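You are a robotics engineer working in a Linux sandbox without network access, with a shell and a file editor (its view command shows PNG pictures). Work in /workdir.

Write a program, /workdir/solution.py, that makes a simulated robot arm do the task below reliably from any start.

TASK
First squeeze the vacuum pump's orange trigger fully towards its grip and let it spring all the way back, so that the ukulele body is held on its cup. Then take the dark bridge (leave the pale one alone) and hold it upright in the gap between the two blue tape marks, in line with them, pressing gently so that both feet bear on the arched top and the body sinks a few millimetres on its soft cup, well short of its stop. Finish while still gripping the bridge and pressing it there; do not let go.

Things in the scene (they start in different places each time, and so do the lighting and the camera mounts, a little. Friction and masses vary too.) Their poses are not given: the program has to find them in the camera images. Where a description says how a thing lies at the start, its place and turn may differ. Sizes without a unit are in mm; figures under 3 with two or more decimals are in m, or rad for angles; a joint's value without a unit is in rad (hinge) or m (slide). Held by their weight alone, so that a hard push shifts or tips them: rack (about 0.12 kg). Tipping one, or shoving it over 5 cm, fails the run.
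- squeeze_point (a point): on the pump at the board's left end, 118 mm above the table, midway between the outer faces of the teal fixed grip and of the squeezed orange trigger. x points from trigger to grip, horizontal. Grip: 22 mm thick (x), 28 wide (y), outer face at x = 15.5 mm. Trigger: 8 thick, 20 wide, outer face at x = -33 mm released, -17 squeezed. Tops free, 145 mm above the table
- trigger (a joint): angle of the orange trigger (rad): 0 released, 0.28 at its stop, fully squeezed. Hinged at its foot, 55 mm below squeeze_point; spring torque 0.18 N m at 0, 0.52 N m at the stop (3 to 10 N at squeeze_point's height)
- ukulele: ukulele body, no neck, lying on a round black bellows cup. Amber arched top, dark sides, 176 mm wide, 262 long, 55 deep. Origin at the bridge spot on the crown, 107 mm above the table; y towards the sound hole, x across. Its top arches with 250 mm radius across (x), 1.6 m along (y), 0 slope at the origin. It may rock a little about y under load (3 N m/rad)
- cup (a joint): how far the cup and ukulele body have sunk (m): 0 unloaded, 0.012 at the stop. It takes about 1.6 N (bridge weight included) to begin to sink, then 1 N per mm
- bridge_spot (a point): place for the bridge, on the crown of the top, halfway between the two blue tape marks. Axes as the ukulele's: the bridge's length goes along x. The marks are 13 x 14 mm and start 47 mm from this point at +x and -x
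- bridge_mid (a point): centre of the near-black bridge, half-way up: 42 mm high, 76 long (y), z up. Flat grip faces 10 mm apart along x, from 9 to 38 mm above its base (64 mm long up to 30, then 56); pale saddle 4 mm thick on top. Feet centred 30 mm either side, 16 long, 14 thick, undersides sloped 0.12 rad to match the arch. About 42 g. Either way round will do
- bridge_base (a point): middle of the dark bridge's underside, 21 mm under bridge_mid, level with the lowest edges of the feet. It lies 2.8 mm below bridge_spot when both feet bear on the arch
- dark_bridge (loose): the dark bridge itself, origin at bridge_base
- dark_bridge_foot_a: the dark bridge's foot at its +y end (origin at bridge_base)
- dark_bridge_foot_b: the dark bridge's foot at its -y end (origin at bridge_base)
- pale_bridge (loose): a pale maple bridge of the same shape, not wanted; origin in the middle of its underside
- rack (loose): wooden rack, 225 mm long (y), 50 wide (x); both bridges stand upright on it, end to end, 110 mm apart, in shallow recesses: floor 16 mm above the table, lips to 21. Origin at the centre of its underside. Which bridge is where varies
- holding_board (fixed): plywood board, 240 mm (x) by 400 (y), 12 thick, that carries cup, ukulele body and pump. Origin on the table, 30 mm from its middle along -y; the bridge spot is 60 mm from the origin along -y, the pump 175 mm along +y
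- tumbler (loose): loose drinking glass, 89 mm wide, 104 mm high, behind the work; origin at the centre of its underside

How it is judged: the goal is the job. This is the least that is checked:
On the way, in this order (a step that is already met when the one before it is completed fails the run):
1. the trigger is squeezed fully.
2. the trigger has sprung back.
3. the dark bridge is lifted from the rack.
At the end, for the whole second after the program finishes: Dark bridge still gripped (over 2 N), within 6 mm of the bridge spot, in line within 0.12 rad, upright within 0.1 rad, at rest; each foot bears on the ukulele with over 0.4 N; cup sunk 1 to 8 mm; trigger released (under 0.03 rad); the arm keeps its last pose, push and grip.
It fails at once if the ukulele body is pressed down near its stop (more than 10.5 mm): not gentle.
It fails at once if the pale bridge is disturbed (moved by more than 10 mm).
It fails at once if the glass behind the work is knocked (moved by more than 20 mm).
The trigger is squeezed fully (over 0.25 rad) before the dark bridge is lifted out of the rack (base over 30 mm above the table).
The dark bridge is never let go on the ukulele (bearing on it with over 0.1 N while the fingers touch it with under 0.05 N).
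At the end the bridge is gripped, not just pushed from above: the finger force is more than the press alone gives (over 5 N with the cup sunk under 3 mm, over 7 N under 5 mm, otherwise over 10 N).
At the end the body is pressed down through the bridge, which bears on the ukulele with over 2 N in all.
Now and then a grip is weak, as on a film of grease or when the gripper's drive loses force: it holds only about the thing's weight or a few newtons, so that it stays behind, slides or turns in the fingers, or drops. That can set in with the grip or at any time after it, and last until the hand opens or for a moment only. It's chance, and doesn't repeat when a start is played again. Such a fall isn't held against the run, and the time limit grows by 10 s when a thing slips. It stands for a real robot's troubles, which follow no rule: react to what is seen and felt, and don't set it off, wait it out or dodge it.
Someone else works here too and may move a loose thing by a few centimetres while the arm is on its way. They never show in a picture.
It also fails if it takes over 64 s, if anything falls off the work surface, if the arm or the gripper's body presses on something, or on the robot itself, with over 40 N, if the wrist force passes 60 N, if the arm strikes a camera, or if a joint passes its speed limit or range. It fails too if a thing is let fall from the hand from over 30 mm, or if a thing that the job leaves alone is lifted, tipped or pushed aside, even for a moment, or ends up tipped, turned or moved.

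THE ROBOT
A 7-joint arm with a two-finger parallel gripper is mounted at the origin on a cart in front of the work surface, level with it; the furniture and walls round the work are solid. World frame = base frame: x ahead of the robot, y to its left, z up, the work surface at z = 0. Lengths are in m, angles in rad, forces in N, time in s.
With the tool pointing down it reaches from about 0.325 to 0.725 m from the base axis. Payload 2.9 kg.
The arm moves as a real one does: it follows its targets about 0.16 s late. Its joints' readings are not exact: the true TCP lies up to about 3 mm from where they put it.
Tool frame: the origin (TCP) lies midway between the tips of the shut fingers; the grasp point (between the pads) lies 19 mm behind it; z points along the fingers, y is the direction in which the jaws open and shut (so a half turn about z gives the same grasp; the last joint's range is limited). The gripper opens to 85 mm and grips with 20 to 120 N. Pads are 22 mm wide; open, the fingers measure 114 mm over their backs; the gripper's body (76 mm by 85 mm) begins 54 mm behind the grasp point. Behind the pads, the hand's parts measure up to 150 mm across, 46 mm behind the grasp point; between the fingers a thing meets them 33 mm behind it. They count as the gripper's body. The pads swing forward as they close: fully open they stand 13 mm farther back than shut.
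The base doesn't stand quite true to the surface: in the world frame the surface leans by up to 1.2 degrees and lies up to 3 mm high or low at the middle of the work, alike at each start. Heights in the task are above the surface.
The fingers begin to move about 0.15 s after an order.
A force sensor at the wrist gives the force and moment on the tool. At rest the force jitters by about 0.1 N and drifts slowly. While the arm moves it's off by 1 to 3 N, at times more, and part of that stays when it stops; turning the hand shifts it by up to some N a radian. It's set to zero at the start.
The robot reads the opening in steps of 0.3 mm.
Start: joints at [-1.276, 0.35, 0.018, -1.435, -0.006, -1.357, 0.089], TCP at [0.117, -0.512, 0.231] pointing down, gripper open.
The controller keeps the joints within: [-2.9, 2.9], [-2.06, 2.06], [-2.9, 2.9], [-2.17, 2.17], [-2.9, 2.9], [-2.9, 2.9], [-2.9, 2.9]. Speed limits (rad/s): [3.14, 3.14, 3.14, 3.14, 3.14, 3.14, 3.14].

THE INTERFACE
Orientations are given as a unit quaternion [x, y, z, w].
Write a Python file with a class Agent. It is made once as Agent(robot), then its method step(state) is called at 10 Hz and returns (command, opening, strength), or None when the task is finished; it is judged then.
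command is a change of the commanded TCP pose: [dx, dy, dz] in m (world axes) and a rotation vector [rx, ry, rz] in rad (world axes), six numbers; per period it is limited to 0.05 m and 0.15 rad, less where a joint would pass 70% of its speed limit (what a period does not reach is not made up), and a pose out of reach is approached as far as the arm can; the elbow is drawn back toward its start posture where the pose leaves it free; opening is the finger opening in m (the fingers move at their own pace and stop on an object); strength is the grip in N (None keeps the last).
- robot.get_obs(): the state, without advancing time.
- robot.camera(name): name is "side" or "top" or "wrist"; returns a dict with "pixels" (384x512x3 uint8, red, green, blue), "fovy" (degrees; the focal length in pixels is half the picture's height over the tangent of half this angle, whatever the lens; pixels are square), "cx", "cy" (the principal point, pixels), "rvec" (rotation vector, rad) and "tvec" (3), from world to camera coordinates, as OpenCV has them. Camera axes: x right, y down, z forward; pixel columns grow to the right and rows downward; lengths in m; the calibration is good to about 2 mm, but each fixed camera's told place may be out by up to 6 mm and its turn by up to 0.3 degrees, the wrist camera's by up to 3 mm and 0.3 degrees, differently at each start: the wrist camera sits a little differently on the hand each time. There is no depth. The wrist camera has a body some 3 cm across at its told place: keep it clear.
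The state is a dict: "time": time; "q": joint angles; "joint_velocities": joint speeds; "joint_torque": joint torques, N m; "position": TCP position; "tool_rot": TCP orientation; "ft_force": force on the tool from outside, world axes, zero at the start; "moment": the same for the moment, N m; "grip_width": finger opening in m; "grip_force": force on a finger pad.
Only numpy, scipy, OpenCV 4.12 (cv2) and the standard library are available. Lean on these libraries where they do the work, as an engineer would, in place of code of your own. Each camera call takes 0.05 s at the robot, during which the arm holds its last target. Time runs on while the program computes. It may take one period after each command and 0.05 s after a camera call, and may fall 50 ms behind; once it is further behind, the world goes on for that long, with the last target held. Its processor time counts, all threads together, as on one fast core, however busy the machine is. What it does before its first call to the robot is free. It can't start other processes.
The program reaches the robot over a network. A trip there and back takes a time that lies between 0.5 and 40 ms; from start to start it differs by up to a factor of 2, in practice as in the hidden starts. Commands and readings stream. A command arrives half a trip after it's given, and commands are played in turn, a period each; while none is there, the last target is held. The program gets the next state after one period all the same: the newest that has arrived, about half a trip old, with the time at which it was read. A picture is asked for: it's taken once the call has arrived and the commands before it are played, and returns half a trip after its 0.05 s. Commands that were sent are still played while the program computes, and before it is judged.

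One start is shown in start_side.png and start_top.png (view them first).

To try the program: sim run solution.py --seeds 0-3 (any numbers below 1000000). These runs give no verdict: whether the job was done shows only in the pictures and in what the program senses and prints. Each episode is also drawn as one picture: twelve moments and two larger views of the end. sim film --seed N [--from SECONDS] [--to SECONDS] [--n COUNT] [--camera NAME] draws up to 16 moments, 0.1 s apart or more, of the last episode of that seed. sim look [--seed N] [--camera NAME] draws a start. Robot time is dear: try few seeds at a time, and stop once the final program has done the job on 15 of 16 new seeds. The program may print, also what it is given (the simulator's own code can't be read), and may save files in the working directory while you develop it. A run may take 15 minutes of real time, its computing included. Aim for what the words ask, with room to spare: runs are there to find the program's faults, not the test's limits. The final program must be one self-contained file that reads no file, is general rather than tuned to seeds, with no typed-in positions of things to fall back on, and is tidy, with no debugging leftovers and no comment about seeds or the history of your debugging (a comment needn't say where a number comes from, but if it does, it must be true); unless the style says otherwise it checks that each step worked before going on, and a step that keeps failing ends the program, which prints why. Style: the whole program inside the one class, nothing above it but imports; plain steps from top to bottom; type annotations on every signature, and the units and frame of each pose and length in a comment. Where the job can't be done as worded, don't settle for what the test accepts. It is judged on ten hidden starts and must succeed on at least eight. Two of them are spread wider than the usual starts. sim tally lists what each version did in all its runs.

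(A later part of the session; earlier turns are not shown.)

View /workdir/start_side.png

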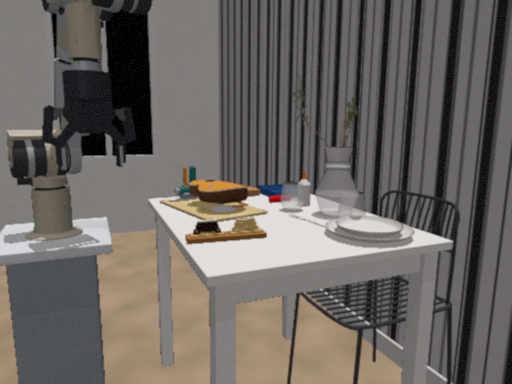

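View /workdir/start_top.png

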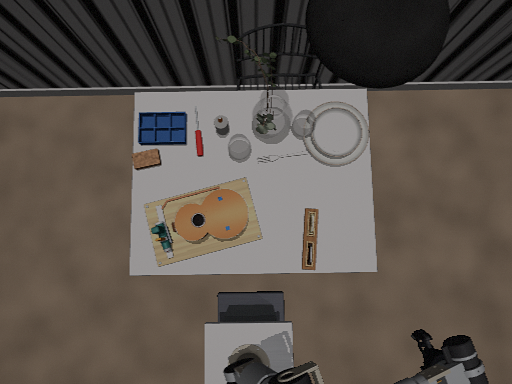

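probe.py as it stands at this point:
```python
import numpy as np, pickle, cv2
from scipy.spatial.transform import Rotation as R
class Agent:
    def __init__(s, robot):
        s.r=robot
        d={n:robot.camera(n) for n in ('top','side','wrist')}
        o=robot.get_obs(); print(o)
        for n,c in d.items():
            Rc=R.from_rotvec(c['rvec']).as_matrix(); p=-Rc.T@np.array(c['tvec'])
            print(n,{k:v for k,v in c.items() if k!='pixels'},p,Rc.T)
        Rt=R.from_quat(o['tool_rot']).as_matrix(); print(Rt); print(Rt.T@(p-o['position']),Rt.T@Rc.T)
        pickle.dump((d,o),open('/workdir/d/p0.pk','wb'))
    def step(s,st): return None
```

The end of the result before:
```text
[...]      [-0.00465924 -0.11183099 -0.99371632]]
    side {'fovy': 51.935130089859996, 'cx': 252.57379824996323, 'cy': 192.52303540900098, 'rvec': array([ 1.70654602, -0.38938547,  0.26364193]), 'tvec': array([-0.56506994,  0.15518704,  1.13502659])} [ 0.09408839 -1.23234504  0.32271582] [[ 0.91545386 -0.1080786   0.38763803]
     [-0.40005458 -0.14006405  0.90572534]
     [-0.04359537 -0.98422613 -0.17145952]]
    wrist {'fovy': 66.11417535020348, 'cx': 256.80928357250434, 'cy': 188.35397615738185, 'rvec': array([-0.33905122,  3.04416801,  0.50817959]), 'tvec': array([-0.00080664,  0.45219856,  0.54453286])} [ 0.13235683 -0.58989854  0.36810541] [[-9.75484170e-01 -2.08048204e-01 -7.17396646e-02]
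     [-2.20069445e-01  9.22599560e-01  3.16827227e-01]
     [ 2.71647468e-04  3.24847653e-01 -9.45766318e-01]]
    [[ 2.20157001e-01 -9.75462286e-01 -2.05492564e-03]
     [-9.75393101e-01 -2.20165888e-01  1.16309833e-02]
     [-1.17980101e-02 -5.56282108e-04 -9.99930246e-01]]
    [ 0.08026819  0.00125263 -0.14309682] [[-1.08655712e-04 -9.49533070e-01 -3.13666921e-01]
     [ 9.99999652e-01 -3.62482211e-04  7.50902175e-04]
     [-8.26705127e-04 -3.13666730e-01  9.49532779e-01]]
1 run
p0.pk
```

```bash
cd /workdir; cat > probe.py <<'E'
import numpy as np, pickle, cv2, time
from scipy.spatial.transform import Rotation as R
class Agent:
    def __init__(s, robot):
        s.r=robot; s.o=robot.get_obs(); s.p=s.o['position'].copy(); s.R=R.from_quat(s.o['tool_rot']); s.g=s.run(); s.w=0.085; s.log=[]; s.pics=[]
    def step(s,st):
        s.o=st; s.log.append((st,s.p.copy(),s.R.as_quat()))
        return next(s.g,None)
    def move(s,p,yaw,n,settle=6):
        R1=R.from_euler('z',yaw)*R.from_euler('x',np.pi); p0=s.p.copy(); rv=(R1*s.R.inv()).as_rotvec(); d=np.array(p)-p0; u0=0
        for i in range(1,n+1):
            t=i/n; u=t*t*(3-2*t); s.p=s.p+d*(u-u0); s.R=R.from_rotvec(rv*(u-u0))*s.R
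            yield np.r_[d*(u-u0),rv*(u-u0)],s.w,40
            u0=u
        for i in range(settle): yield np.zeros(6),s.w,40
        print(round(s.o['time'],2),np.round((s.o['position']-s.p)*1000,1),np.round((R.from_quat(s.o['tool_rot'])*s.R.inv()).as_rotvec(),4),s.o['ft_force'].round(2),s.o['q'].round(2))
    def pic(s,n='wrist'): s.pics.append((n,s.r.camera(n),s.r.get_obs()))
    def run(s):
        s.pic('top'); c=s.pics[0][1]
        Rc=R.from_rotvec(c['rvec']).as_matrix(); o=-Rc.T@np.array(c['tvec']); f=192/np.tan(np.radians(c['fovy'])/2)
        def bp(u,v,z):
            d=Rc.T@np.array([(u/1.6+100-c['cx'])/f,(v/1.6+60-c['cy'])/f,1]); return o+d*(z-o[2])/d[2]
        br=bp(358,229,.04); uk=bp(220,242,.107); pu=bp(120,204,.14); print(br,uk,pu)
        yield from s.move([br[0]-.03,br[1],.2],0,22); s.pic()
        yield from s.move([br[0],br[1],.1],-.33,12); s.pic()
        yield from s.move([br[0],br[1],.2],1.24,18); s.pic()
        yield from s.move([uk[0],uk[1],.2],0,18); s.pic()
        yield from s.move([pu[0],pu[1],.22],-.3-np.pi/2,22); s.pic()
        yield from s.move([pu[0],pu[1],.17],-.3-np.pi/2,8); s.pic(); s.pic('side')
        pickle.dump((s.pics,s.log),open('/workdir/d/p1.pk','wb'))
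E
sim run probe.py --seeds 0; python3 -c "
import pickle,cv2,numpy as np
P,L=pickle.load(open('d/p1.pk','rb'))
c=[p[1]['pixels'][...,::-1] for p in P[1:7]]
cv2.imwrite('m.png',np.vstack([np.hstack(c[k*3:k*3+3]) for k in range(2)]))
"
```

View /workdir/m.png

```text
seed 0: ran (15.7 s, 0.27 s of it while the program computed)
  peaks (forces smoothed over 0.04 s; joint_speed as a share of its limit): {'wrist_N': 1.2, 'joint_speed': 0.46}
  printed:
    [ 0.57531499 -0.27702377  0.04      ] [0.54138759 0.03385978 0.107     ] [0.61972138 0.2452094  0.14      ]
    2.86 [ 0.3 -3.1  5.4] [-0.0018 -0.0115  0.001 ] [-0.85 -0.34  0.5 ] [-0.6   0.52  0.31 -1.25 -0.16 -1.38 -0.3 ]
    4.72 [ 0.2 -1.9  4.9] [-0.0039 -0.0099  0.0012] [-0.73 -0.1   0.49] [-0.47  0.68  0.15 -1.26 -0.1  -1.2   0.01]
    7.19 [ 0.6 -2.5  5. ] [ 0.0108 -0.0039  0.0026] [-0.72 -0.56  0.75] [-0.57  0.6   0.33 -1.12 -0.18 -1.44 -1.52]
    9.66 [ 0.9 -1.3  6.6] [-0.0002 -0.014   0.0013] [-0.74 -0.57  0.59] [ 0.11  0.39  0.05 -1.44 -0.02 -1.3   0.16]
    12.53 [ 1.1 -1.6  4.1] [-0.0113  0.0051  0.0021] [-0.13  0.15  0.54] [ 0.45  0.74 -0.02 -0.85  0.01 -1.56  2.31]
    13.99 [ 0.8 -2.3  5.8] [-0.0109  0.0035  0.0016] [-0.34  0.03  1.01] [ 0.43  0.73  0.04 -0.98 -0.03 -1.44  2.33]
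seed 0 drawn, picture: /workdir/pics/film_2_0.png
1 run
```

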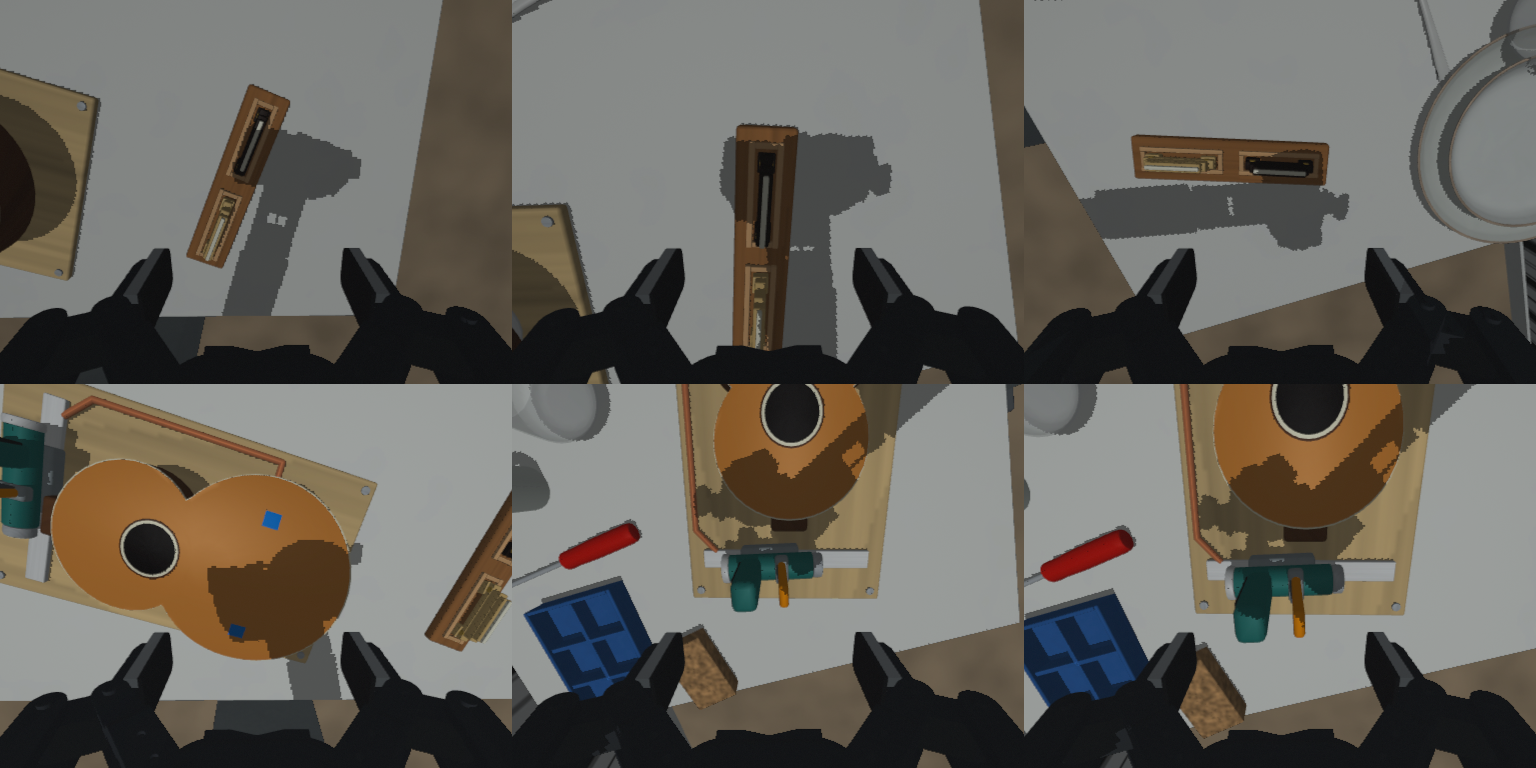

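```bash
cd /workdir; python3 -c "
import pickle,cv2,numpy as np
from scipy.spatial.transform import Rotation as R
np.set_printoptions(suppress=True,linewidth=200)
P,L=pickle.load(open('d/p1.pk','rb'))
for o,p,q in L[:70]: print(round(o['time'],2),(o['position']*1000).round(1),((o['position']-p)*1000).round(1),(R.from_quat(o['tool_rot'])*R.from_quat(q).inv()).as_rotvec().round(4),o['ft_force'].round(2),o['moment'].round(3))
def z(i,x,y,w,h,s): return cv2.resize(P[i][1]['pixels'][y:y+h,x:x+w,::-1],None,fx=s,fy=s,interpolation=cv2.INTER_NEAREST)
a=[z(2,190,120,128,150,4),z(6,190,130,128,150,4),z(3,190,90,128,150,4)]
b=[z(1,180,70,128,150,4),z(0,125,160,64,75,8),z(0,285,180,64,75,8)]
m=np.vstack([np.hstack(a),np.hstack(b)])
cv2.imwrite('m.png',(255*(m/255.)**.7).astype('uint8'))
"
```

View /workdir/m.png

```text
0.0 [ 115.7 -509.6  225.9] [0. 0. 0.] [0. 0. 0.] [0. 0. 0.] [-0.003 -0.002 -0.005]
0.16 [ 115.6 -509.8  226.1] [-2.7 -1.5  0.4] [-0.0006  0.     -0.0083] [-0.58 -0.11  0.99] [-0.001  0.036  0.008]
0.26 [ 116.4 -509.6  226.1] [-9.4 -5.4  0.9] [-0.0006  0.0009 -0.0279] [-0.92 -0.25  0.66] [-0.039  0.071  0.01 ]
0.36 [ 120.5 -508.5  227.7] [-17.1 -10.7   3.2] [-0.0046  0.001  -0.0511] [-1.28  0.06  1.13] [-0.026  0.063 -0.015]
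0.46 [ 130.1 -504.   228.5] [-23.1 -14.6   4.9] [-0.0073 -0.0004 -0.0712] [-0.94 -0.37  0.74] [-0.022  0.077  0.003]
0.56 [ 144.3 -496.9  228.6] [-27.9 -17.9   6.1] [-0.0087 -0.0019 -0.0882] [-1.17  0.44 -0.03] [-0.016  0.041  0.005]
0.66 [ 161.6 -487.9  228.2] [-32.6 -20.7   7. ] [-0.0094 -0.0031 -0.1037] [-1.09  0.17  0.74] [-0.003  0.048  0.016]
0.76 [ 181.8 -477.2  227.3] [-36.8 -23.2   7.6] [-0.0095 -0.0041 -0.1176] [-2.27 -1.14  1.3 ] [-0.     0.052 -0.005]
0.86 [ 204.4 -465.1  226. ] [-40.4 -25.4   7.9] [-0.0092 -0.0048 -0.1295] [-0.27 -1.37  0.48] [-0.02   0.054  0.001]
0.96 [ 229.3 -451.8  224.6] [-43.3 -27.1   8.2] [-0.0087 -0.0057 -0.1389] [-1.52 -0.76  0.25] [ 0.009  0.045 -0.004]
1.06 [ 255.8 -437.5  223. ] [-45.5 -28.4   8.3] [-0.0081 -0.0064 -0.1457] [-0.88  0.58  0.59] [-0.007  0.054  0.011]
1.16 [ 283.6 -422.4  222. ] [-46.9 -29.1   9.1] [-0.0084 -0.0079 -0.1501] [-0.37  0.07  0.32] [-0.005  0.047 -0.014]
1.26 [ 311.3 -406.   221.7] [-48.4 -28.5  10.5] [-0.0096 -0.009  -0.1514] [-0.98 -0.2   1.33] [-0.016  0.024  0.01 ]
1.36 [ 338.5 -388.6  218.8] [-49.9 -26.6   9.4] [-0.0055 -0.0054 -0.1503] [-1.07  1.86 -0.36] [0.027 0.06  0.022]
1.46 [ 367.5 -373.4  217.3] [-48.7 -26.5   9.5] [-0.0063 -0.0074 -0.1466] [-0.6  -0.34 -0.09] [-0.013  0.028 -0.002]
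1.56 [ 396.3 -358.6  215.7] [-46.2 -25.9   9.5] [-0.0069 -0.01   -0.1404] [-1.4   0.48  0.76] [0.016 0.033 0.007]
1.66 [ 423.3 -343.8  214.2] [-43.6 -24.3   9.4] [-0.0062 -0.0104 -0.1315] [-0.31 -0.01  0.99] [0.015 0.035 0.004]
1.76 [ 448.1 -330.1  212.6] [-40.7 -22.5   9.2] [-0.0068 -0.0096 -0.1212] [-0.77  0.45 -0.26] [0.016 0.033 0.003]
1.86 [ 471.8 -316.6  211.3] [-36.1 -19.3   9. ] [-0.0068 -0.0095 -0.1058] [ 0.11 -0.93  0.26] [ 0.003  0.033 -0.002]
1.96 [ 493.5 -303.7  210. ] [-30.  -14.9   8.7] [-0.0056 -0.0103 -0.0866] [ 0.37 -0.57  0.35] [0.025 0.007 0.011]
2.06 [ 511.1 -294.1  208.9] [-24.2 -11.6   8.3] [-0.0054 -0.0103 -0.0681] [-0.39 -0.03  0.5 ] [ 0.012  0.04  -0.006]
2.16 [ 525.5 -286.7  208. ] [-17.2  -8.3   7.9] [-0.0046 -0.0108 -0.0474] [-0.84  0.21  0.17] [ 0.028  0.017 -0.001]
2.26 [ 536.2 -281.9  207. ] [-9.2 -4.9  7. ] [-0.0031 -0.0115 -0.0247] [-0.28  0.21  0.87] [0.018 0.028 0.023]
2.36 [ 542.7 -278.9  206.2] [-2.6 -1.9  6.2] [-0.0013 -0.0122 -0.0062] [-0.62  0.19  0.03] [0.029 0.03  0.012]
2.46 [ 545.2 -278.6  205.8] [-0.1 -1.6  5.8] [-0.0025 -0.0118  0.0017] [-0.62  0.06  0.23] [0.017 0.043 0.017]
2.56 [ 545.3 -280.4  205.8] [-0.  -3.4  5.8] [-0.005  -0.0108  0.0021] [-0.76 -0.28  0.58] [-0.004  0.044  0.01 ]
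2.66 [ 545.4 -280.6  205.6] [ 0.1 -3.6  5.6] [-0.0036 -0.0111  0.0012] [-0.72 -0.28  0.46] [0.009 0.049 0.009]
2.76 [ 545.5 -280.5  205.5] [ 0.2 -3.5  5.5] [-0.0025 -0.0114  0.0008] [-0.72 -0.2   0.3 ] [-0.005  0.063  0.002]
2.86 [ 545.6 -280.1  205.4] [ 0.3 -3.1  5.4] [-0.0018 -0.0115  0.001 ] [-0.85 -0.34  0.5 ] [-0.002  0.047  0.001]
3.02 [ 545.8 -279.6  205.3] [-0.1 -2.6  7.3] [-0.0012 -0.0113  0.0074] [-0.7  -0.38  0.69] [-0.01   0.049  0.01 ]
3.12 [ 545.5 -279.3  204.1] [-2.  -2.3 11.6] [-0.0005 -0.0091  0.0222] [-0.57 -0.25  0.51] [0.    0.034 0.005]
3.23 [ 547.1 -279.4  200.9] [-2.9 -2.4 16.5] [-0.0009 -0.0105  0.0368] [-0.94 -0.76  1.05] [0.008 0.065 0.008]
3.33 [ 550.2 -279.9  195.5] [-2.9 -2.8 21.4] [-0.0022 -0.0136  0.0496] [-0.53 -0.75  0.58] [0.008 0.062 0.004]
3.42 [ 553.9 -280.4  187.8] [-2.7 -3.3 25.4] [-0.0038 -0.0166  0.0593] [-1.18 -0.43  1.3 ] [-0.02   0.058 -0.008]
3.52 [ 556.9 -280.1  177.1] [-3.4 -3.1 27.1] [-0.0036 -0.0158  0.0659] [-0.5  -0.08  0.15] [ 0.007  0.063 -0.   ]
3.62 [ 560.5 -280.1  165.4] [-3.6 -3.1 27.8] [-0.004  -0.0156  0.0684] [-1.21 -0.58 -0.28] [-0.006  0.053  0.022]
3.73 [ 564.1 -280.1  153.3] [-3.4 -3.  27.4] [-0.0043 -0.0153  0.0669] [-1.46 -0.32  0.53] [0.007 0.044 0.011]
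3.83 [ 568.1 -279.5  141.4] [-2.6 -2.4 25.8] [-0.0039 -0.0155  0.0624] [-0.21 -0.47  0.62] [ 0.002  0.065 -0.007]
3.92 [ 572.7 -277.5  130.2] [-0.4 -0.5 22.8] [-0.0011 -0.0172  0.0561] [-0.97 -0.36  0.11] [-0.019  0.035 -0.003]
4.03 [ 575.6 -276.6  120.7] [ 0.9  0.4 18.7] [-0.0015 -0.0164  0.0449] [-0.84  0.5   0.5 ] [0.02  0.035 0.005]
4.12 [ 577.  -276.3  113.1] [ 1.7  0.7 13.1] [-0.0019 -0.0145  0.0291] [-0.39 -0.49  0.07] [0.012 0.034 0.008]
4.22 [ 576.8 -277.9  108.6] [ 1.5 -0.9  8.6] [-0.0033 -0.0128  0.0131] [-0.46 -0.48  0.44] [0.011 0.034 0.005]
4.33 [ 576.7 -278.6  106.8] [ 1.4 -1.6  6.8] [-0.004  -0.0122  0.0059] [-0.83 -0.12  0.2 ] [0.009 0.044 0.012]
4.42 [ 576.4 -278.9  106. ] [ 1.1 -1.9  6. ] [-0.0042 -0.0117  0.0031] [-0.91 -0.1   0.25] [-0.004  0.053  0.012]
4.53 [ 576.1 -279.1  105.6] [ 0.8 -2.   5.6] [-0.0042 -0.0111  0.0016] [-0.7  -0.01  0.42] [0.011 0.042 0.01 ]
4.62 [ 575.8 -279.1  105.2] [ 0.5 -2.   5.2] [-0.0041 -0.0105  0.0008] [-0.8  -0.27  0.47] [0.002 0.057 0.006]
4.72 [ 575.5 -279.   104.9] [ 0.2 -1.9  4.9] [-0.0039 -0.0099  0.0012] [-0.73 -0.1   0.49] [0.007 0.047 0.004]
4.89 [ 575.2 -278.8  104.6] [-0.1 -1.8  3.7] [-0.0036 -0.0091 -0.0112] [-0.77 -0.14  0.39] [0.012 0.051 0.005]
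4.99 [ 575.2 -278.8  104.6] [-0.1 -1.8  1.2] [-0.0034 -0.0091 -0.0414] [-0.62 -0.21  0.45] [-0.005  0.054  0.01 ]
5.09 [ 575.1 -278.6  104.8] [-0.2 -1.5 -2.6] [-0.0023 -0.0085 -0.0782] [-0.94 -0.1   0.04] [-0.01   0.057 -0.001]
5.19 [ 575.2 -277.   105.3] [-0.1  0.  -7.3] [ 0.0031 -0.0064 -0.1142] [-1.  -0.5  0.4] [ 0.017  0.03  -0.004]
5.29 [ 574.9 -276.4  107.5] [ -0.4   0.6 -11.4] [ 0.0057 -0.0033 -0.1449] [-0.48 -0.52 -0.03] [-0.008  0.042 -0.   ]
5.39 [ 575.1 -276.5  112.7] [ -0.3   0.5 -13.2] [ 0.0069 -0.0033 -0.1706] [-1.02  0.26 -0.04] [-0.032  0.031 -0.012]
5.49 [ 575.2 -276.4  119.1] [ -0.2   0.6 -14.5] [ 0.0084 -0.0032 -0.1906] [-0.98 -0.7   0.87] [-0.024  0.035  0.001]
5.59 [ 575.3 -276.5  126.2] [ -0.1   0.5 -15.5] [ 0.0099 -0.003  -0.2047] [-1.58  0.13  0.9 ] [-0.021  0.06   0.013]
5.69 [ 575.4 -276.5  133.9] [  0.1   0.5 -16.1] [ 0.0114 -0.0027 -0.2127] [-0.63 -0.32  1.27] [-0.026  0.051  0.01 ]
5.79 [ 575.5 -276.5  142. ] [  0.2   0.5 -16.3] [ 0.0129 -0.0023 -0.2147] [-0.58 -1.13  0.91] [-0.015  0.027  0.01 ]
5.89 [ 575.4 -277.   150.2] [  0.    0.1 -16.2] [ 0.0139 -0.0015 -0.2113] [-0.71 -1.28  1.13] [-0.014  0.032  0.02 ]
5.99 [ 574.3 -278.9  158.4] [ -1.   -1.9 -15.7] [ 0.0131  0.0003 -0.2044] [0.03 0.31 0.88] [-0.004  0.026  0.016]
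6.09 [ 573.  -281.4  166.2] [ -2.3  -4.4 -14.9] [ 0.0131  0.0017 -0.1961] [-0.49 -0.14  0.32] [-0.023  0.032  0.013]
6.19 [ 572.1 -283.4  173.6] [ -3.2  -6.4 -13.7] [ 0.0142  0.0025 -0.1817] [-0.94 -1.23  0.8 ] [-0.027  0.039  0.007]
6.29 [ 571.3 -285.4  180.4] [ -4.   -8.4 -12.2] [ 0.0145  0.0034 -0.1612] [-1.73 -1.89  1.06] [-0.072  0.057 -0.001]
6.39 [ 571.7 -284.8  186.2] [ -3.6  -7.8 -10.3] [ 0.0157  0.0038 -0.1314] [-0.76 -0.85  0.51] [-0.025  0.023  0.014]
6.49 [ 571.8 -284.7  191. ] [-3.5 -7.7 -8.1] [ 0.0162  0.0043 -0.0966] [-1.31 -0.71  0.19] [-0.021  0.034  0.008]
6.59 [ 571.7 -284.9  194.5] [-3.6 -7.9 -5.5] [ 0.0163  0.0045 -0.0567] [-0.97 -0.85  0.35] [-0.026  0.039  0.017]
6.69 [ 571.8 -285.5  196.7] [-3.5 -8.4 -3.3] [ 0.0159  0.0042 -0.0253] [-0.13 -0.7   0.55] [-0.025  0.033  0.023]
6.79 [ 572.6 -285.   199.4] [-2.7 -7.9 -0.6] [ 0.0127  0.0029 -0.0105] [-0.94 -0.89  0.41] [-0.036  0.039  0.003]
6.89 [ 573.8 -283.3  202. ] [-1.5 -6.3  2. ] [ 0.0112  0.     -0.0036] [-0.71 -0.75  1.12] [-0.016  0.026  0.012]
6.99 [ 574.8 -281.5  203.5] [-0.5 -4.5  3.5] [ 0.011 -0.002 -0.   ] [-0.7  -0.72  0.71] [-0.01   0.045 -0.002]
7.09 [ 575.5 -280.3  204.4] [ 0.2 -3.2  4.4] [ 0.0109 -0.0032  0.0017] [-1.01 -0.57  0.62] [-0.025  0.047  0.002]
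```

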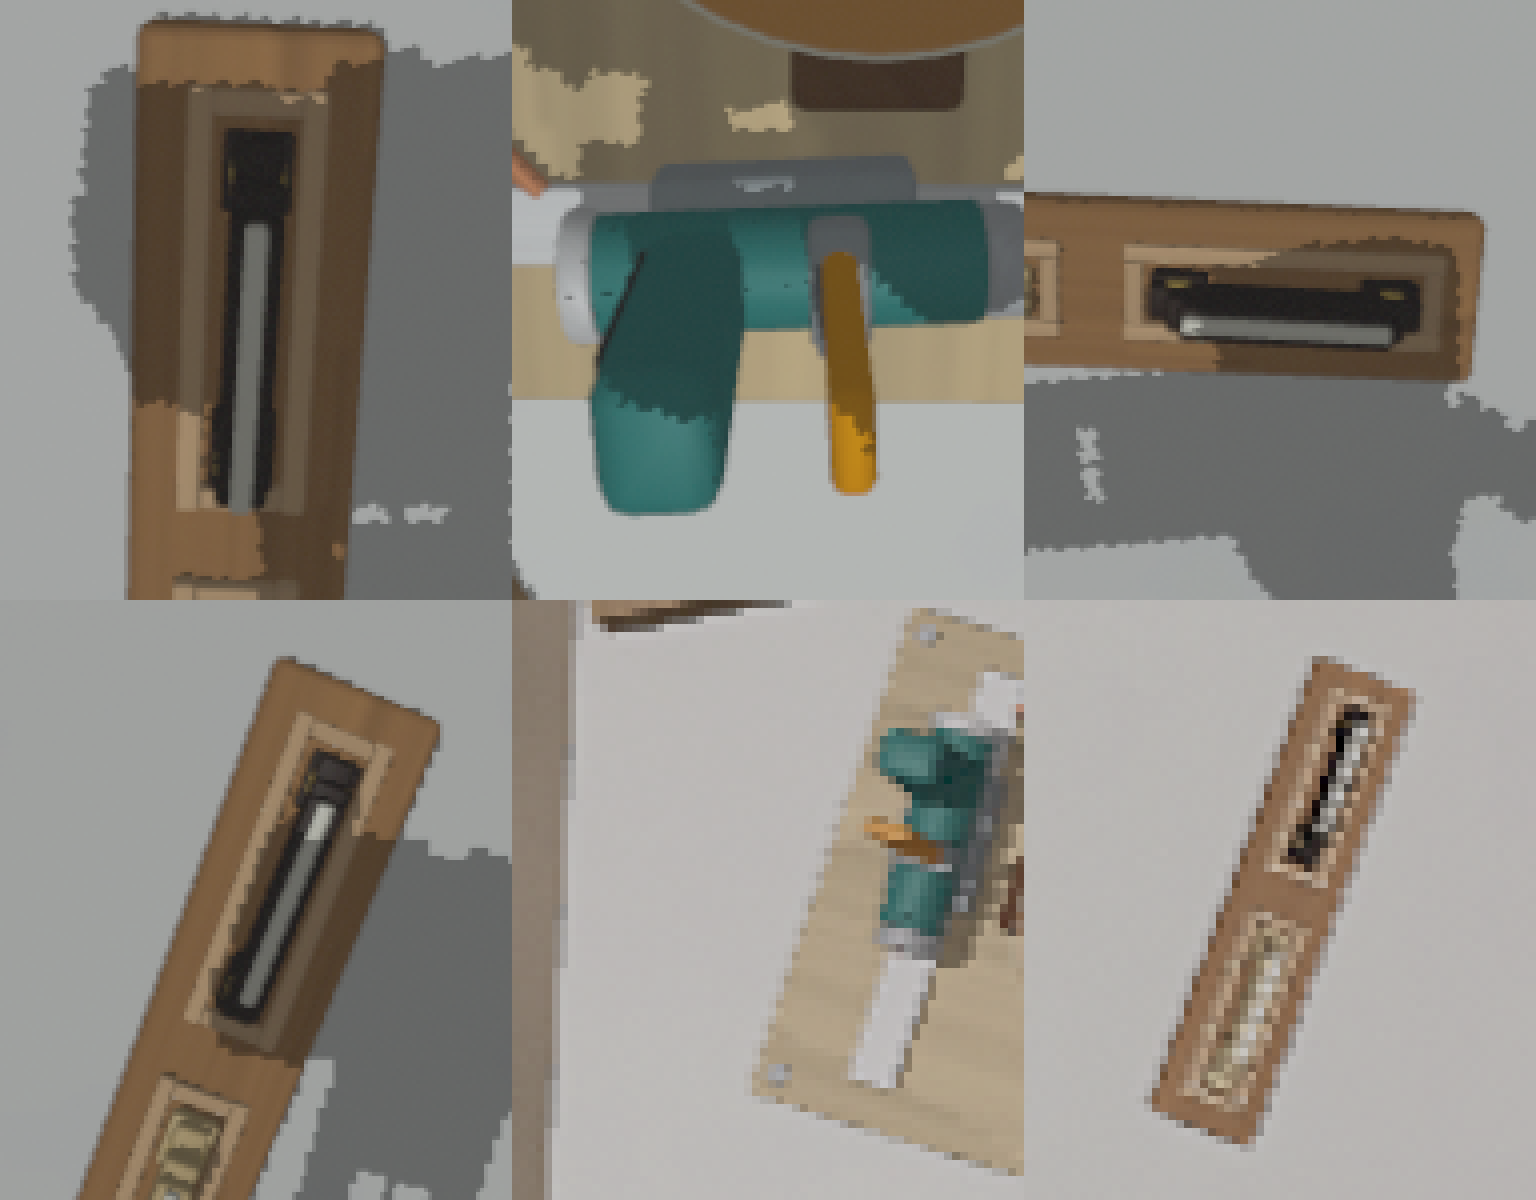

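```bash
cd /workdir; cat > t1.py <<'E'
import pickle,cv2,numpy as np
P,L=pickle.load(open('d/p1.pk','rb'))
def hsv(im,pts):
    h=cv2.cvtColor(im,cv2.COLOR_RGB2HSV)
    for n,(x,y) in pts.items(): print('  ',n,im[y,x],h[y,x])
hsv(P[6][1]['pixels'],dict(trig=(275,248),trigsh=(273,210),teal=(227,245),tealsh=(230,205),uk=(290,60),uksh=(230,100),board=(370,215),cork=(190,310),pipe=(170,100)))
hsv(P[2][1]['pixels'],dict(sad=(252,210),dark=(254,160),rack=(250,135),racksh=(228,180),lipsh=(240,170),floorsh=(254,150),table=(100,50),tablesh=(320,170),finger=(150,290),pale=(248,300)))
hsv(P[4][1]['pixels'],dict(b=(272,136),bsh=(237,247),hole=(150,165)))
rows=[]
for i in range(1,9):
    im=cv2.imread(f'pics/look_{i}.png')[140:290,110:400]
    h=cv2.cvtColor(im,cv2.COLOR_BGR2HSV).astype(int);H,S,V=h[...,0],h[...,1],h[...,2]
    o=im//3
    o[(H>5)&(H<24)&(S>70)]=(0,80,120); o[(H>5)&(H<17)&(S>110)]=(0,140,220)
    o[(H>95)&(H<120)&(S>100)]=(255,0,0); o[(H>75)&(H<=95)&(S>90)]=(0,255,0); o[(H>10)&(H<25)&(S>200)&(V>60)]=(0,0,255); o[V<45]=(255,0,255)
    rows.append(cv2.resize(o,None,fx=2.5,fy=2.5,interpolation=0))
cv2.imwrite('m.png',np.vstack([np.hstack(rows[k*2:k*2+2]) for k in range(4)]))
E
python3 t1.py
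```

View /workdir/m.png

```text
   trig [166 100  10] [ 17 240 166]
   trigsh [80 49 10] [ 17 223  80]
   teal [35 86 82] [ 88 151  86]
   tealsh [16 40 38] [ 88 153  40]
   uk [159 110  61] [ 15 157 159]
   uksh [74 49 23] [ 15 176  74]
   board [143 125  90] [ 20  95 143]
   cork [123  96  65] [ 16 120 123]
   pipe [106  65  44] [ 10 149 106]
   sad [75 75 70] [30 17 75]
   dark [16 16 15] [30 16 16]
   rack [101  70  40] [ 15 154 101]
   racksh [50 35 22] [ 14 143  50]
   lipsh [68 54 40] [ 15 105  68]
   floorsh [55 39 25] [ 14 139  55]
   table [134 137 135] [ 70   6 137]
   tablesh [71 73 72] [75  7 73]
   finger [16 15 18] [130  43  18]
   pale [126 109  71] [ 21 111 126]
   b [ 19  92 162] [105 225 162]
   bsh [12 46 81] [105 217  81]
   hole [23 22 22] [ 0 11 23]
```

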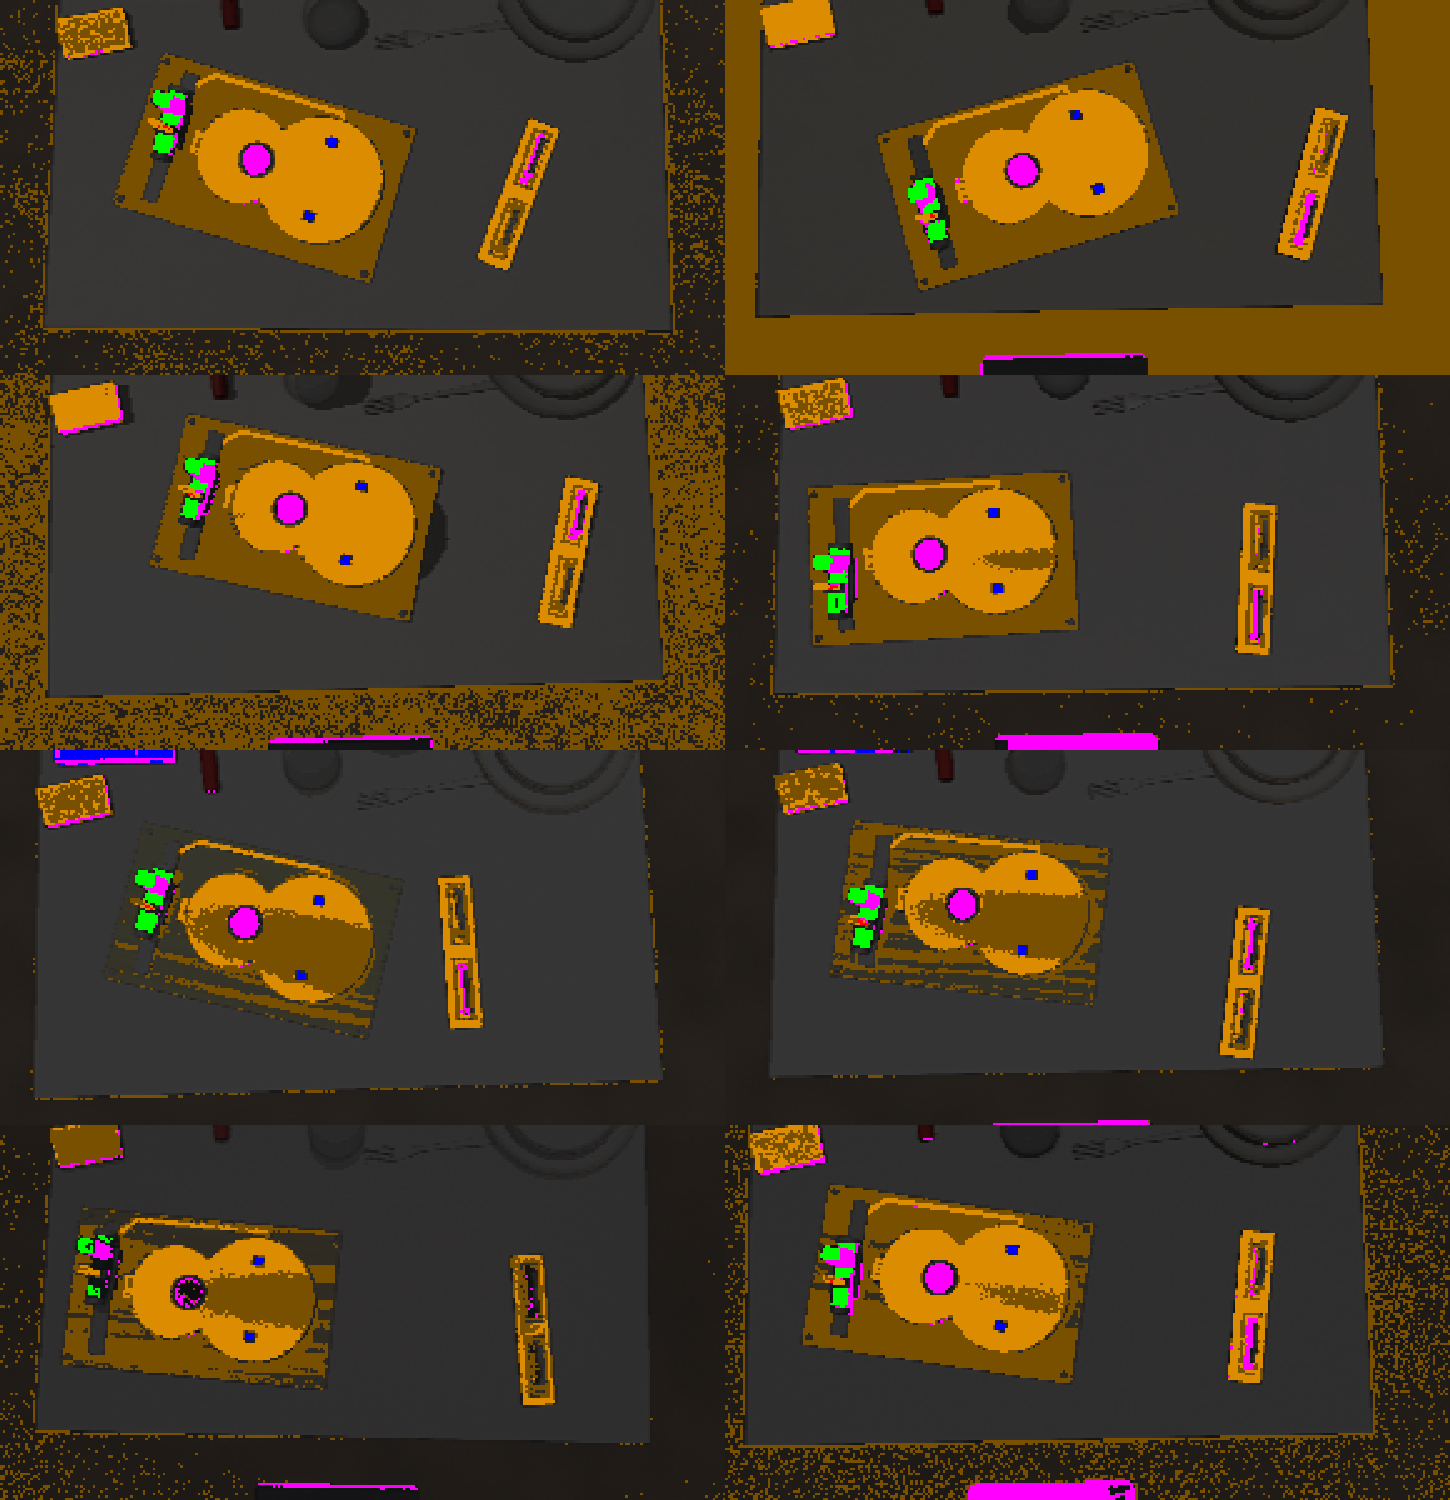

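```bash
cd /workdir; cat > t2.py <<'E'
import pickle,cv2,numpy as np
from scipy.spatial.transform import Rotation as R
np.set_printoptions(suppress=True,linewidth=200,precision=4)
P,L=pickle.load(open('d/p1.pk','rb'))
def bp(c,u,v,z):
    Rc=R.from_rotvec(c['rvec']).as_matrix(); o=-Rc.T@np.array(c['tvec']); f=192/np.tan(np.radians(c['fovy'])/2)
    d=Rc.T@np.array([(u-c['cx'])/f,(v-c['cy'])/f,1]); return o+d*(z-o[2])/d[2]
for n,c,o in P[1:7]:
    Rc=R.from_rotvec(c['rvec']); p=-Rc.inv().apply(c['tvec']); Rt=R.from_quat(o['tool_rot'])
    print(Rt.inv().apply(p-o['position'])*1000,(Rt.inv()*Rc.inv()).as_rotvec(), np.percentile(c['pixels'].reshape(-1,3),[1,5,10],axis=0).ravel())
for i,pts in ((1,[(180+322/4,70+203/4),(180+246/4,70+408/4)]),(2,[(190+257/4,120+222/4),(190+240/4,120+514/4)]),(3,[(190+156/4,90+325/4),(190+372/4,90+336/4)])):
    a,b=[bp(P[i][1],u-.5,v-.5,.058) for u,v in pts]; print((a+b)/2,np.linalg.norm(a-b))
c=P[4][1];h=cv2.cvtColor(c['pixels'],cv2.COLOR_RGB2HSV);m=cv2.inRange(h,(95,120,30),(120,255,255));n,l,st,ce=cv2.connectedComponentsWithStats(m)
q=[bp(c,*ce[k],.1013) for k in range(1,n) if st[k,4]>50];print(q,np.linalg.norm(q[0]-q[1]))
E
python3 t2.py
```

```text
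[  80.1768    1.4213 -142.9419] [-0.2515 -0.2499  1.5566] [15. 15. 15. 16. 17. 18. 16. 17. 19.]
[  80.3438    1.2579 -143.083 ] [-0.251  -0.2498  1.5565] [15. 15. 16. 16. 17. 19. 17. 18. 20.]
[  80.0908    1.2645 -142.6533] [-0.251  -0.2504  1.5565] [15. 16. 16. 16. 17. 19. 17. 18. 20.]
[  80.2749    1.0162 -142.9149] [-0.2513 -0.2501  1.5563] [17. 18. 19. 19. 20. 22. 20. 21. 23.]
[  80.3113    1.4614 -143.0394] [-0.2514 -0.25    1.5562] [17. 17. 17. 18. 19. 21. 19. 20. 22.]
[  80.2989    1.2566 -143.135 ] [-0.2513 -0.2504  1.5564] [17. 18. 15. 18. 20. 22. 19. 21. 23.]
[ 0.5751 -0.2753  0.058 ] 0.054457307888349786
[ 0.5761 -0.2768  0.058 ] 0.05486932990871102
[ 0.5773 -0.2763  0.058 ] 0.054991290828232356
[array([0.588 , 0.0188, 0.1013]), array([0.4843, 0.0504, 0.1013])] 0.10844213418739457
```

```bash
cd /workdir; cat > base.py <<'E'
import pickle, time
import cv2
import numpy as np
from scipy.optimize import minimize
from scipy.spatial.transform import Rotation as R
np.set_printoptions(suppress=True,linewidth=200,precision=4)

class Agent:
    def __init__(s, robot):
        s.robot=robot; s.state=robot.get_obs(); s.pos=s.state['position'].copy(); s.rot=R.from_quat(s.state['tool_rot'])
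        s.opening=.085; s.strength=40; s.g=s.run(); s.log=[]; s.pics=[]; s.tag=''
    def step(s,st):
        s.state=st; s.log.append((s.tag,st,s.pos.copy(),s.rot.as_quat()))
        try: r=next(s.g,None)
        except Exception:
            import traceback; print(traceback.format_exc()); r=None
        if r is None: pickle.dump((s.pics,s.log),open(f'/workdir/d/b{int(time.time()*10)}.pk','wb'))
        return r
    def down(s,yaw): return R.from_euler('z',yaw)*R.from_euler('x',np.pi)
    def send(s,d=np.zeros(3),r=np.zeros(3)):
        s.pos=s.pos+d; s.rot=R.from_rotvec(r)*s.rot
        return np.r_[d,r],s.opening,s.strength
    def wait(s,n):
        for _ in range(n): yield s.send()
    def move(s,p,rot,v=.3):
        d=np.array(p)-s.pos; r=(rot*s.rot.inv()).as_rotvec(); n=int(max(np.linalg.norm(d)/v*10,np.linalg.norm(r)/.09,3)+2)
        t=np.linspace(0,1,n+1)
        for u in np.diff(t*t*(3-2*t)): yield s.send(d*u,r*u)
    def settle(s,tol=.001,n=12):
        yield from s.wait(3)
        for i in range(n):
            e=s.pos-s.state['position']; r=(s.rot*R.from_quat(s.state['tool_rot']).inv()).as_rotvec()
            if np.linalg.norm(e)<tol and np.linalg.norm(r)<.005: break
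            yield np.r_[e,r]*.25,s.opening,s.strength
        print('settle',s.tag,round(s.state['time'],1),i,e*1000,r)
    def pic(s,n='wrist'):
        c=s.robot.camera(n); s.pics.append((s.tag,n,c,s.robot.get_obs())); return c
    def bp(s,c,uv,z):
        Rc=R.from_rotvec(c['rvec']).inv(); o=-Rc.apply(c['tvec']); f=192/np.tan(np.radians(c['fovy'])/2)
        uv=np.atleast_2d(uv); d=Rc.apply(np.c_[(uv-[c['cx'],c['cy']])/f,np.ones(len(uv))]); return o+d*((z-o[2])/d[:,2:])
    def blobs(s,m,amin):
        n,l,st,ce=cv2.connectedComponentsWithStats(m.astype('uint8'))
        return [np.argwhere(l==k)[:,::-1] for k in range(1,n) if st[k,4]>=amin]
    def hsv(s,c): return cv2.split(cv2.cvtColor(c['pixels'],cv2.COLOR_RGB2HSV))
    def marks(s,c,amin):
        H,S,V=s.hsv(c); q=[s.bp(c,b.mean(0),.1013)[0] for b in s.blobs((H>97)&(H<120)&(S>100)&(V>35),amin) if len(b)<amin*12]
        a,b=min(((a,b) for a in q for b in q if a[0]>b[0]),key=lambda p:abs(np.linalg.norm(p[0]-p[1])-.107))
        k=.107/np.linalg.norm(a-b); o=-R.from_rotvec(c['rvec']).inv().apply(c['tvec']); m=(a+b)/2
        return m,o+k*(m-o)+[0,0,.0057],np.arctan2(*(a-b)[1::-1])
    def axis(s,P):
        m=P.mean(0); v=np.linalg.eigh(np.cov((P-m)[:,:2].T))[1][:,1]; v=v*np.sign(v[0]); t=(P-m)[:,:2]@v
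        return m,np.arctan2(v[1],v[0]),t.std()*12**.5
    def run(s):
        c=s.pic('top'); spot,_,yaw=s.marks(c,5); H,S,V=s.hsv(c)
        P=s.bp(c,np.argwhere((H>75)&(H<96)&(S>50)&(V>25))[:,::-1],.08); e=spot+R.from_euler('z',yaw).apply([0,.235,0])
        pump=np.median(P[np.linalg.norm((P-e)[:,:2],axis=1)<.12],0)
        bl=[s.bp(c,b,.02) for b in s.blobs(cv2.morphologyEx(((H>5)&(H<22)&(S>90)).astype('uint8'),cv2.MORPH_CLOSE,np.ones((5,5))),300)]
        rack,ry,_=min((s.axis(b) for b in bl),key=lambda a:abs(a[2]-.225))
        P=s.bp(c,np.argwhere(V<60)[:,::-1],.04); br=np.median(P[np.linalg.norm((P-rack)[:,:2],axis=1)<.1],0)
        print(spot,yaw,pump,rack,ry,br)
        cam=np.array([.08,0,0])
        s.tag='uk'; rot=s.down(yaw); yield from s.move(np.r_[spot[:2],.22]-rot.apply(cam*.5),rot); yield from s.settle()
        _,spot,yaw=s.marks(s.pic(),60); print('spot',spot,yaw)
        s.tag='pump'; rot=s.down(yaw+np.pi/2); yield from s.move(np.r_[pump[:2],.2]-rot.apply(cam),rot); yield from s.settle()
        c=s.pic(); H,S,V=s.hsv(c)
        tr=s.bp(c,max(s.blobs((H>12)&(H<24)&(S>205)&(V>40),20),key=len),.14).mean(0)
        te=s.axis(s.bp(c,np.argwhere((H>75)&(H<96)&(S>70)&(V>25))[:,::-1],.06)); print('trig',tr,te)
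        sq=tr+R.from_euler('z',yaw).apply([.029,0,0])
        yield from s.move(np.r_[sq[:2],.18],rot); yield from s.settle(); s.pic()
        s.tag='pdown';yield from s.move(np.r_[sq[:2],.112],rot,.1); yield from s.settle(); s.pic()
        s.tag='squeeze'; s.opening=.02; s.strength=30; yield from s.wait(15); s.pic()
        s.tag='release'; s.opening=.085; yield from s.wait(10); s.pic()
        yield from s.move(np.r_[sq[:2],.2],rot)
        s.tag='br'; rot=s.down(ry); s.opening=.05; yield from s.move(np.r_[br[:2],.2]-rot.apply(cam),rot); yield from s.move(np.r_[br[:2],.11]-rot.apply(cam),rot); yield from s.settle()
        c=s.pic(); H,S,V=s.hsv(c)
        m=cv2.morphologyEx((V<38).astype('uint8'),cv2.MORPH_CLOSE,np.ones((11,11)))
        b=min(s.blobs(m,500),key=lambda b:np.linalg.norm(s.bp(c,b.mean(0),.04)[0]-br)); br,by,L=s.axis(s.bp(c,b,.04)); print('br',br,by,L)
        rot=s.down(by); yield from s.move(np.r_[br[:2],.08],rot); yield from s.settle(); s.pic()
        s.tag='bdown'; yield from s.move(np.r_[br[:2],.016+.016+spot[2]-.107],rot,.1); yield from s.settle(); s.pic()
        s.tag='grip'; s.opening=0; s.strength=50; yield from s.wait(10); s.pic()
        s.tag='lift'; yield from s.move(np.r_[br[:2],.16],rot); yield from s.wait(3); s.pic()
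        s.tag='carry'; rot=s.down(yaw); yield from s.move(np.r_[spot[:2],.16],rot); yield from s.settle(); s.pic()
        s.tag='low'; yield from s.move(spot+[0,0,.016+.008],rot,.1); yield from s.settle(); yield from s.wait(5); s.pic(); f0=s.state['ft_force'][2]
        s.tag='press'
        for i in range(30):
            if s.state['ft_force'][2]-f0>4.5: break
            yield s.send(np.array([0,0,-.0007]))
        s.tag='hold'; yield from s.wait(20); s.pic(); s.pic('side')
E
sim run base.py --seeds 4,6 || sim run base.py --seeds 5-6; ls d
```

```text
seed 4: stopped at 16.52 s: the force at the wrist passed 60 N (16.52 s)
  peaks (forces smoothed over 0.04 s; joint_speed as a share of its limit): {'wrist_N': 60.02, 'joint_speed': 0.53}
  printed:
    [0.5361 0.0289 0.1013] -0.25588689846346396 [0.6063 0.2519 0.08  ] [ 0.5117 -0.1861  0.02  ] 0.03628552653444007 [ 0.4626 -0.1855  0.04  ]
    settle uk 4.0 11 [-0.5797  4.3373  0.3092] [-0.0004  0.0007  0.0098]
    spot [0.5417 0.0289 0.1048] -0.2610306969236297
    settle pump 6.3 1 [-0.8961  0.2152 -0.0174] [ 0.0012  0.0011 -0.0026]
    trig [0.5955 0.2582 0.14  ] (array([0.6088, 0.2546, 0.06  ]), np.float64(-0.31128112499463834), np.float64(0.1004114193083728))
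    settle pump 8.1 9 [0.5869 0.0629 0.1545] [ 0.0002 -0.0021  0.0001]
    settle pdown 9.5 2 [-0.1816  0.8769  0.3463] [0.0004 0.0003 0.0015]
    settle br 15.5 2 [-0.7562 -0.4825 -0.0343] [-0.002   0.0023  0.0023]
    br [ 0.4994 -0.028   0.04  ] -0.5440680523573616 0.035958394595617164
seed 6: ran (30.25 s)
  peaks (forces smoothed over 0.04 s; joint_speed as a share of its limit): {'wrist_N': 24.54, 'joint_speed': 0.32}
  printed:
    [0.5232 0.1053 0.1013] -0.08661830720194653 [0.573  0.3377 0.08  ] [ 0.4921 -0.3017  0.02  ] 0.09196604600641957 [ 0.5411 -0.2978  0.04  ]
    settle uk 4.1 11 [-0.9498  3.6072  0.4258] [-0.0005 -0.      0.0087]
    spot [0.5224 0.1074 0.111 ] -0.08483660490527052
    settle pump 6.5 1 [-0.8072 -0.4945  0.0333] [ 0.0007  0.0011 -0.0037]
    trig [0.559  0.3407 0.14  ] (array([0.5742, 0.3397, 0.06  ]), np.float64(-0.12353522701546155), np.float64(0.09930330248597036))
    settle pump 7.3 0 [ 0.4724 -0.7726  0.045 ] [-0.0028 -0.0011 -0.0022]
    settle pdown 9.3 8 [-0.5793  0.4252 -0.2768] [0.0002 0.0011 0.001 ]
    settle br 16.3 7 [ 0.3334 -0.0046  0.6064] [ 0.0002 -0.0008 -0.0002]
    br [ 0.5471 -0.2995  0.04  ] 0.08681178196882683 0.08104908985573296
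    settle br 17.5 3 [-0.3326  0.1103 -0.8603] [ 0.0009  0.0016 -0.0001]
    settle bdown 19.4 9 [-0.0852 -0.0523 -0.3968] [ 0.0003  0.0005 -0.0002]
    settle carry 23.8 5 [-0.0585  0.8772  0.1114] [ 0.002  -0.0016  0.0022]
    settle low 24.7 0 [-0.248  -0.3561  0.0888] [-0.0016 -0.0011  0.0019]
seed 4 drawn, picture: /workdir/pics/film_4_4.png
seed 6 drawn, picture: /workdir/pics/film_4_6.png
2 run
b17992187513.pk
p0.pk
p1.pk
```

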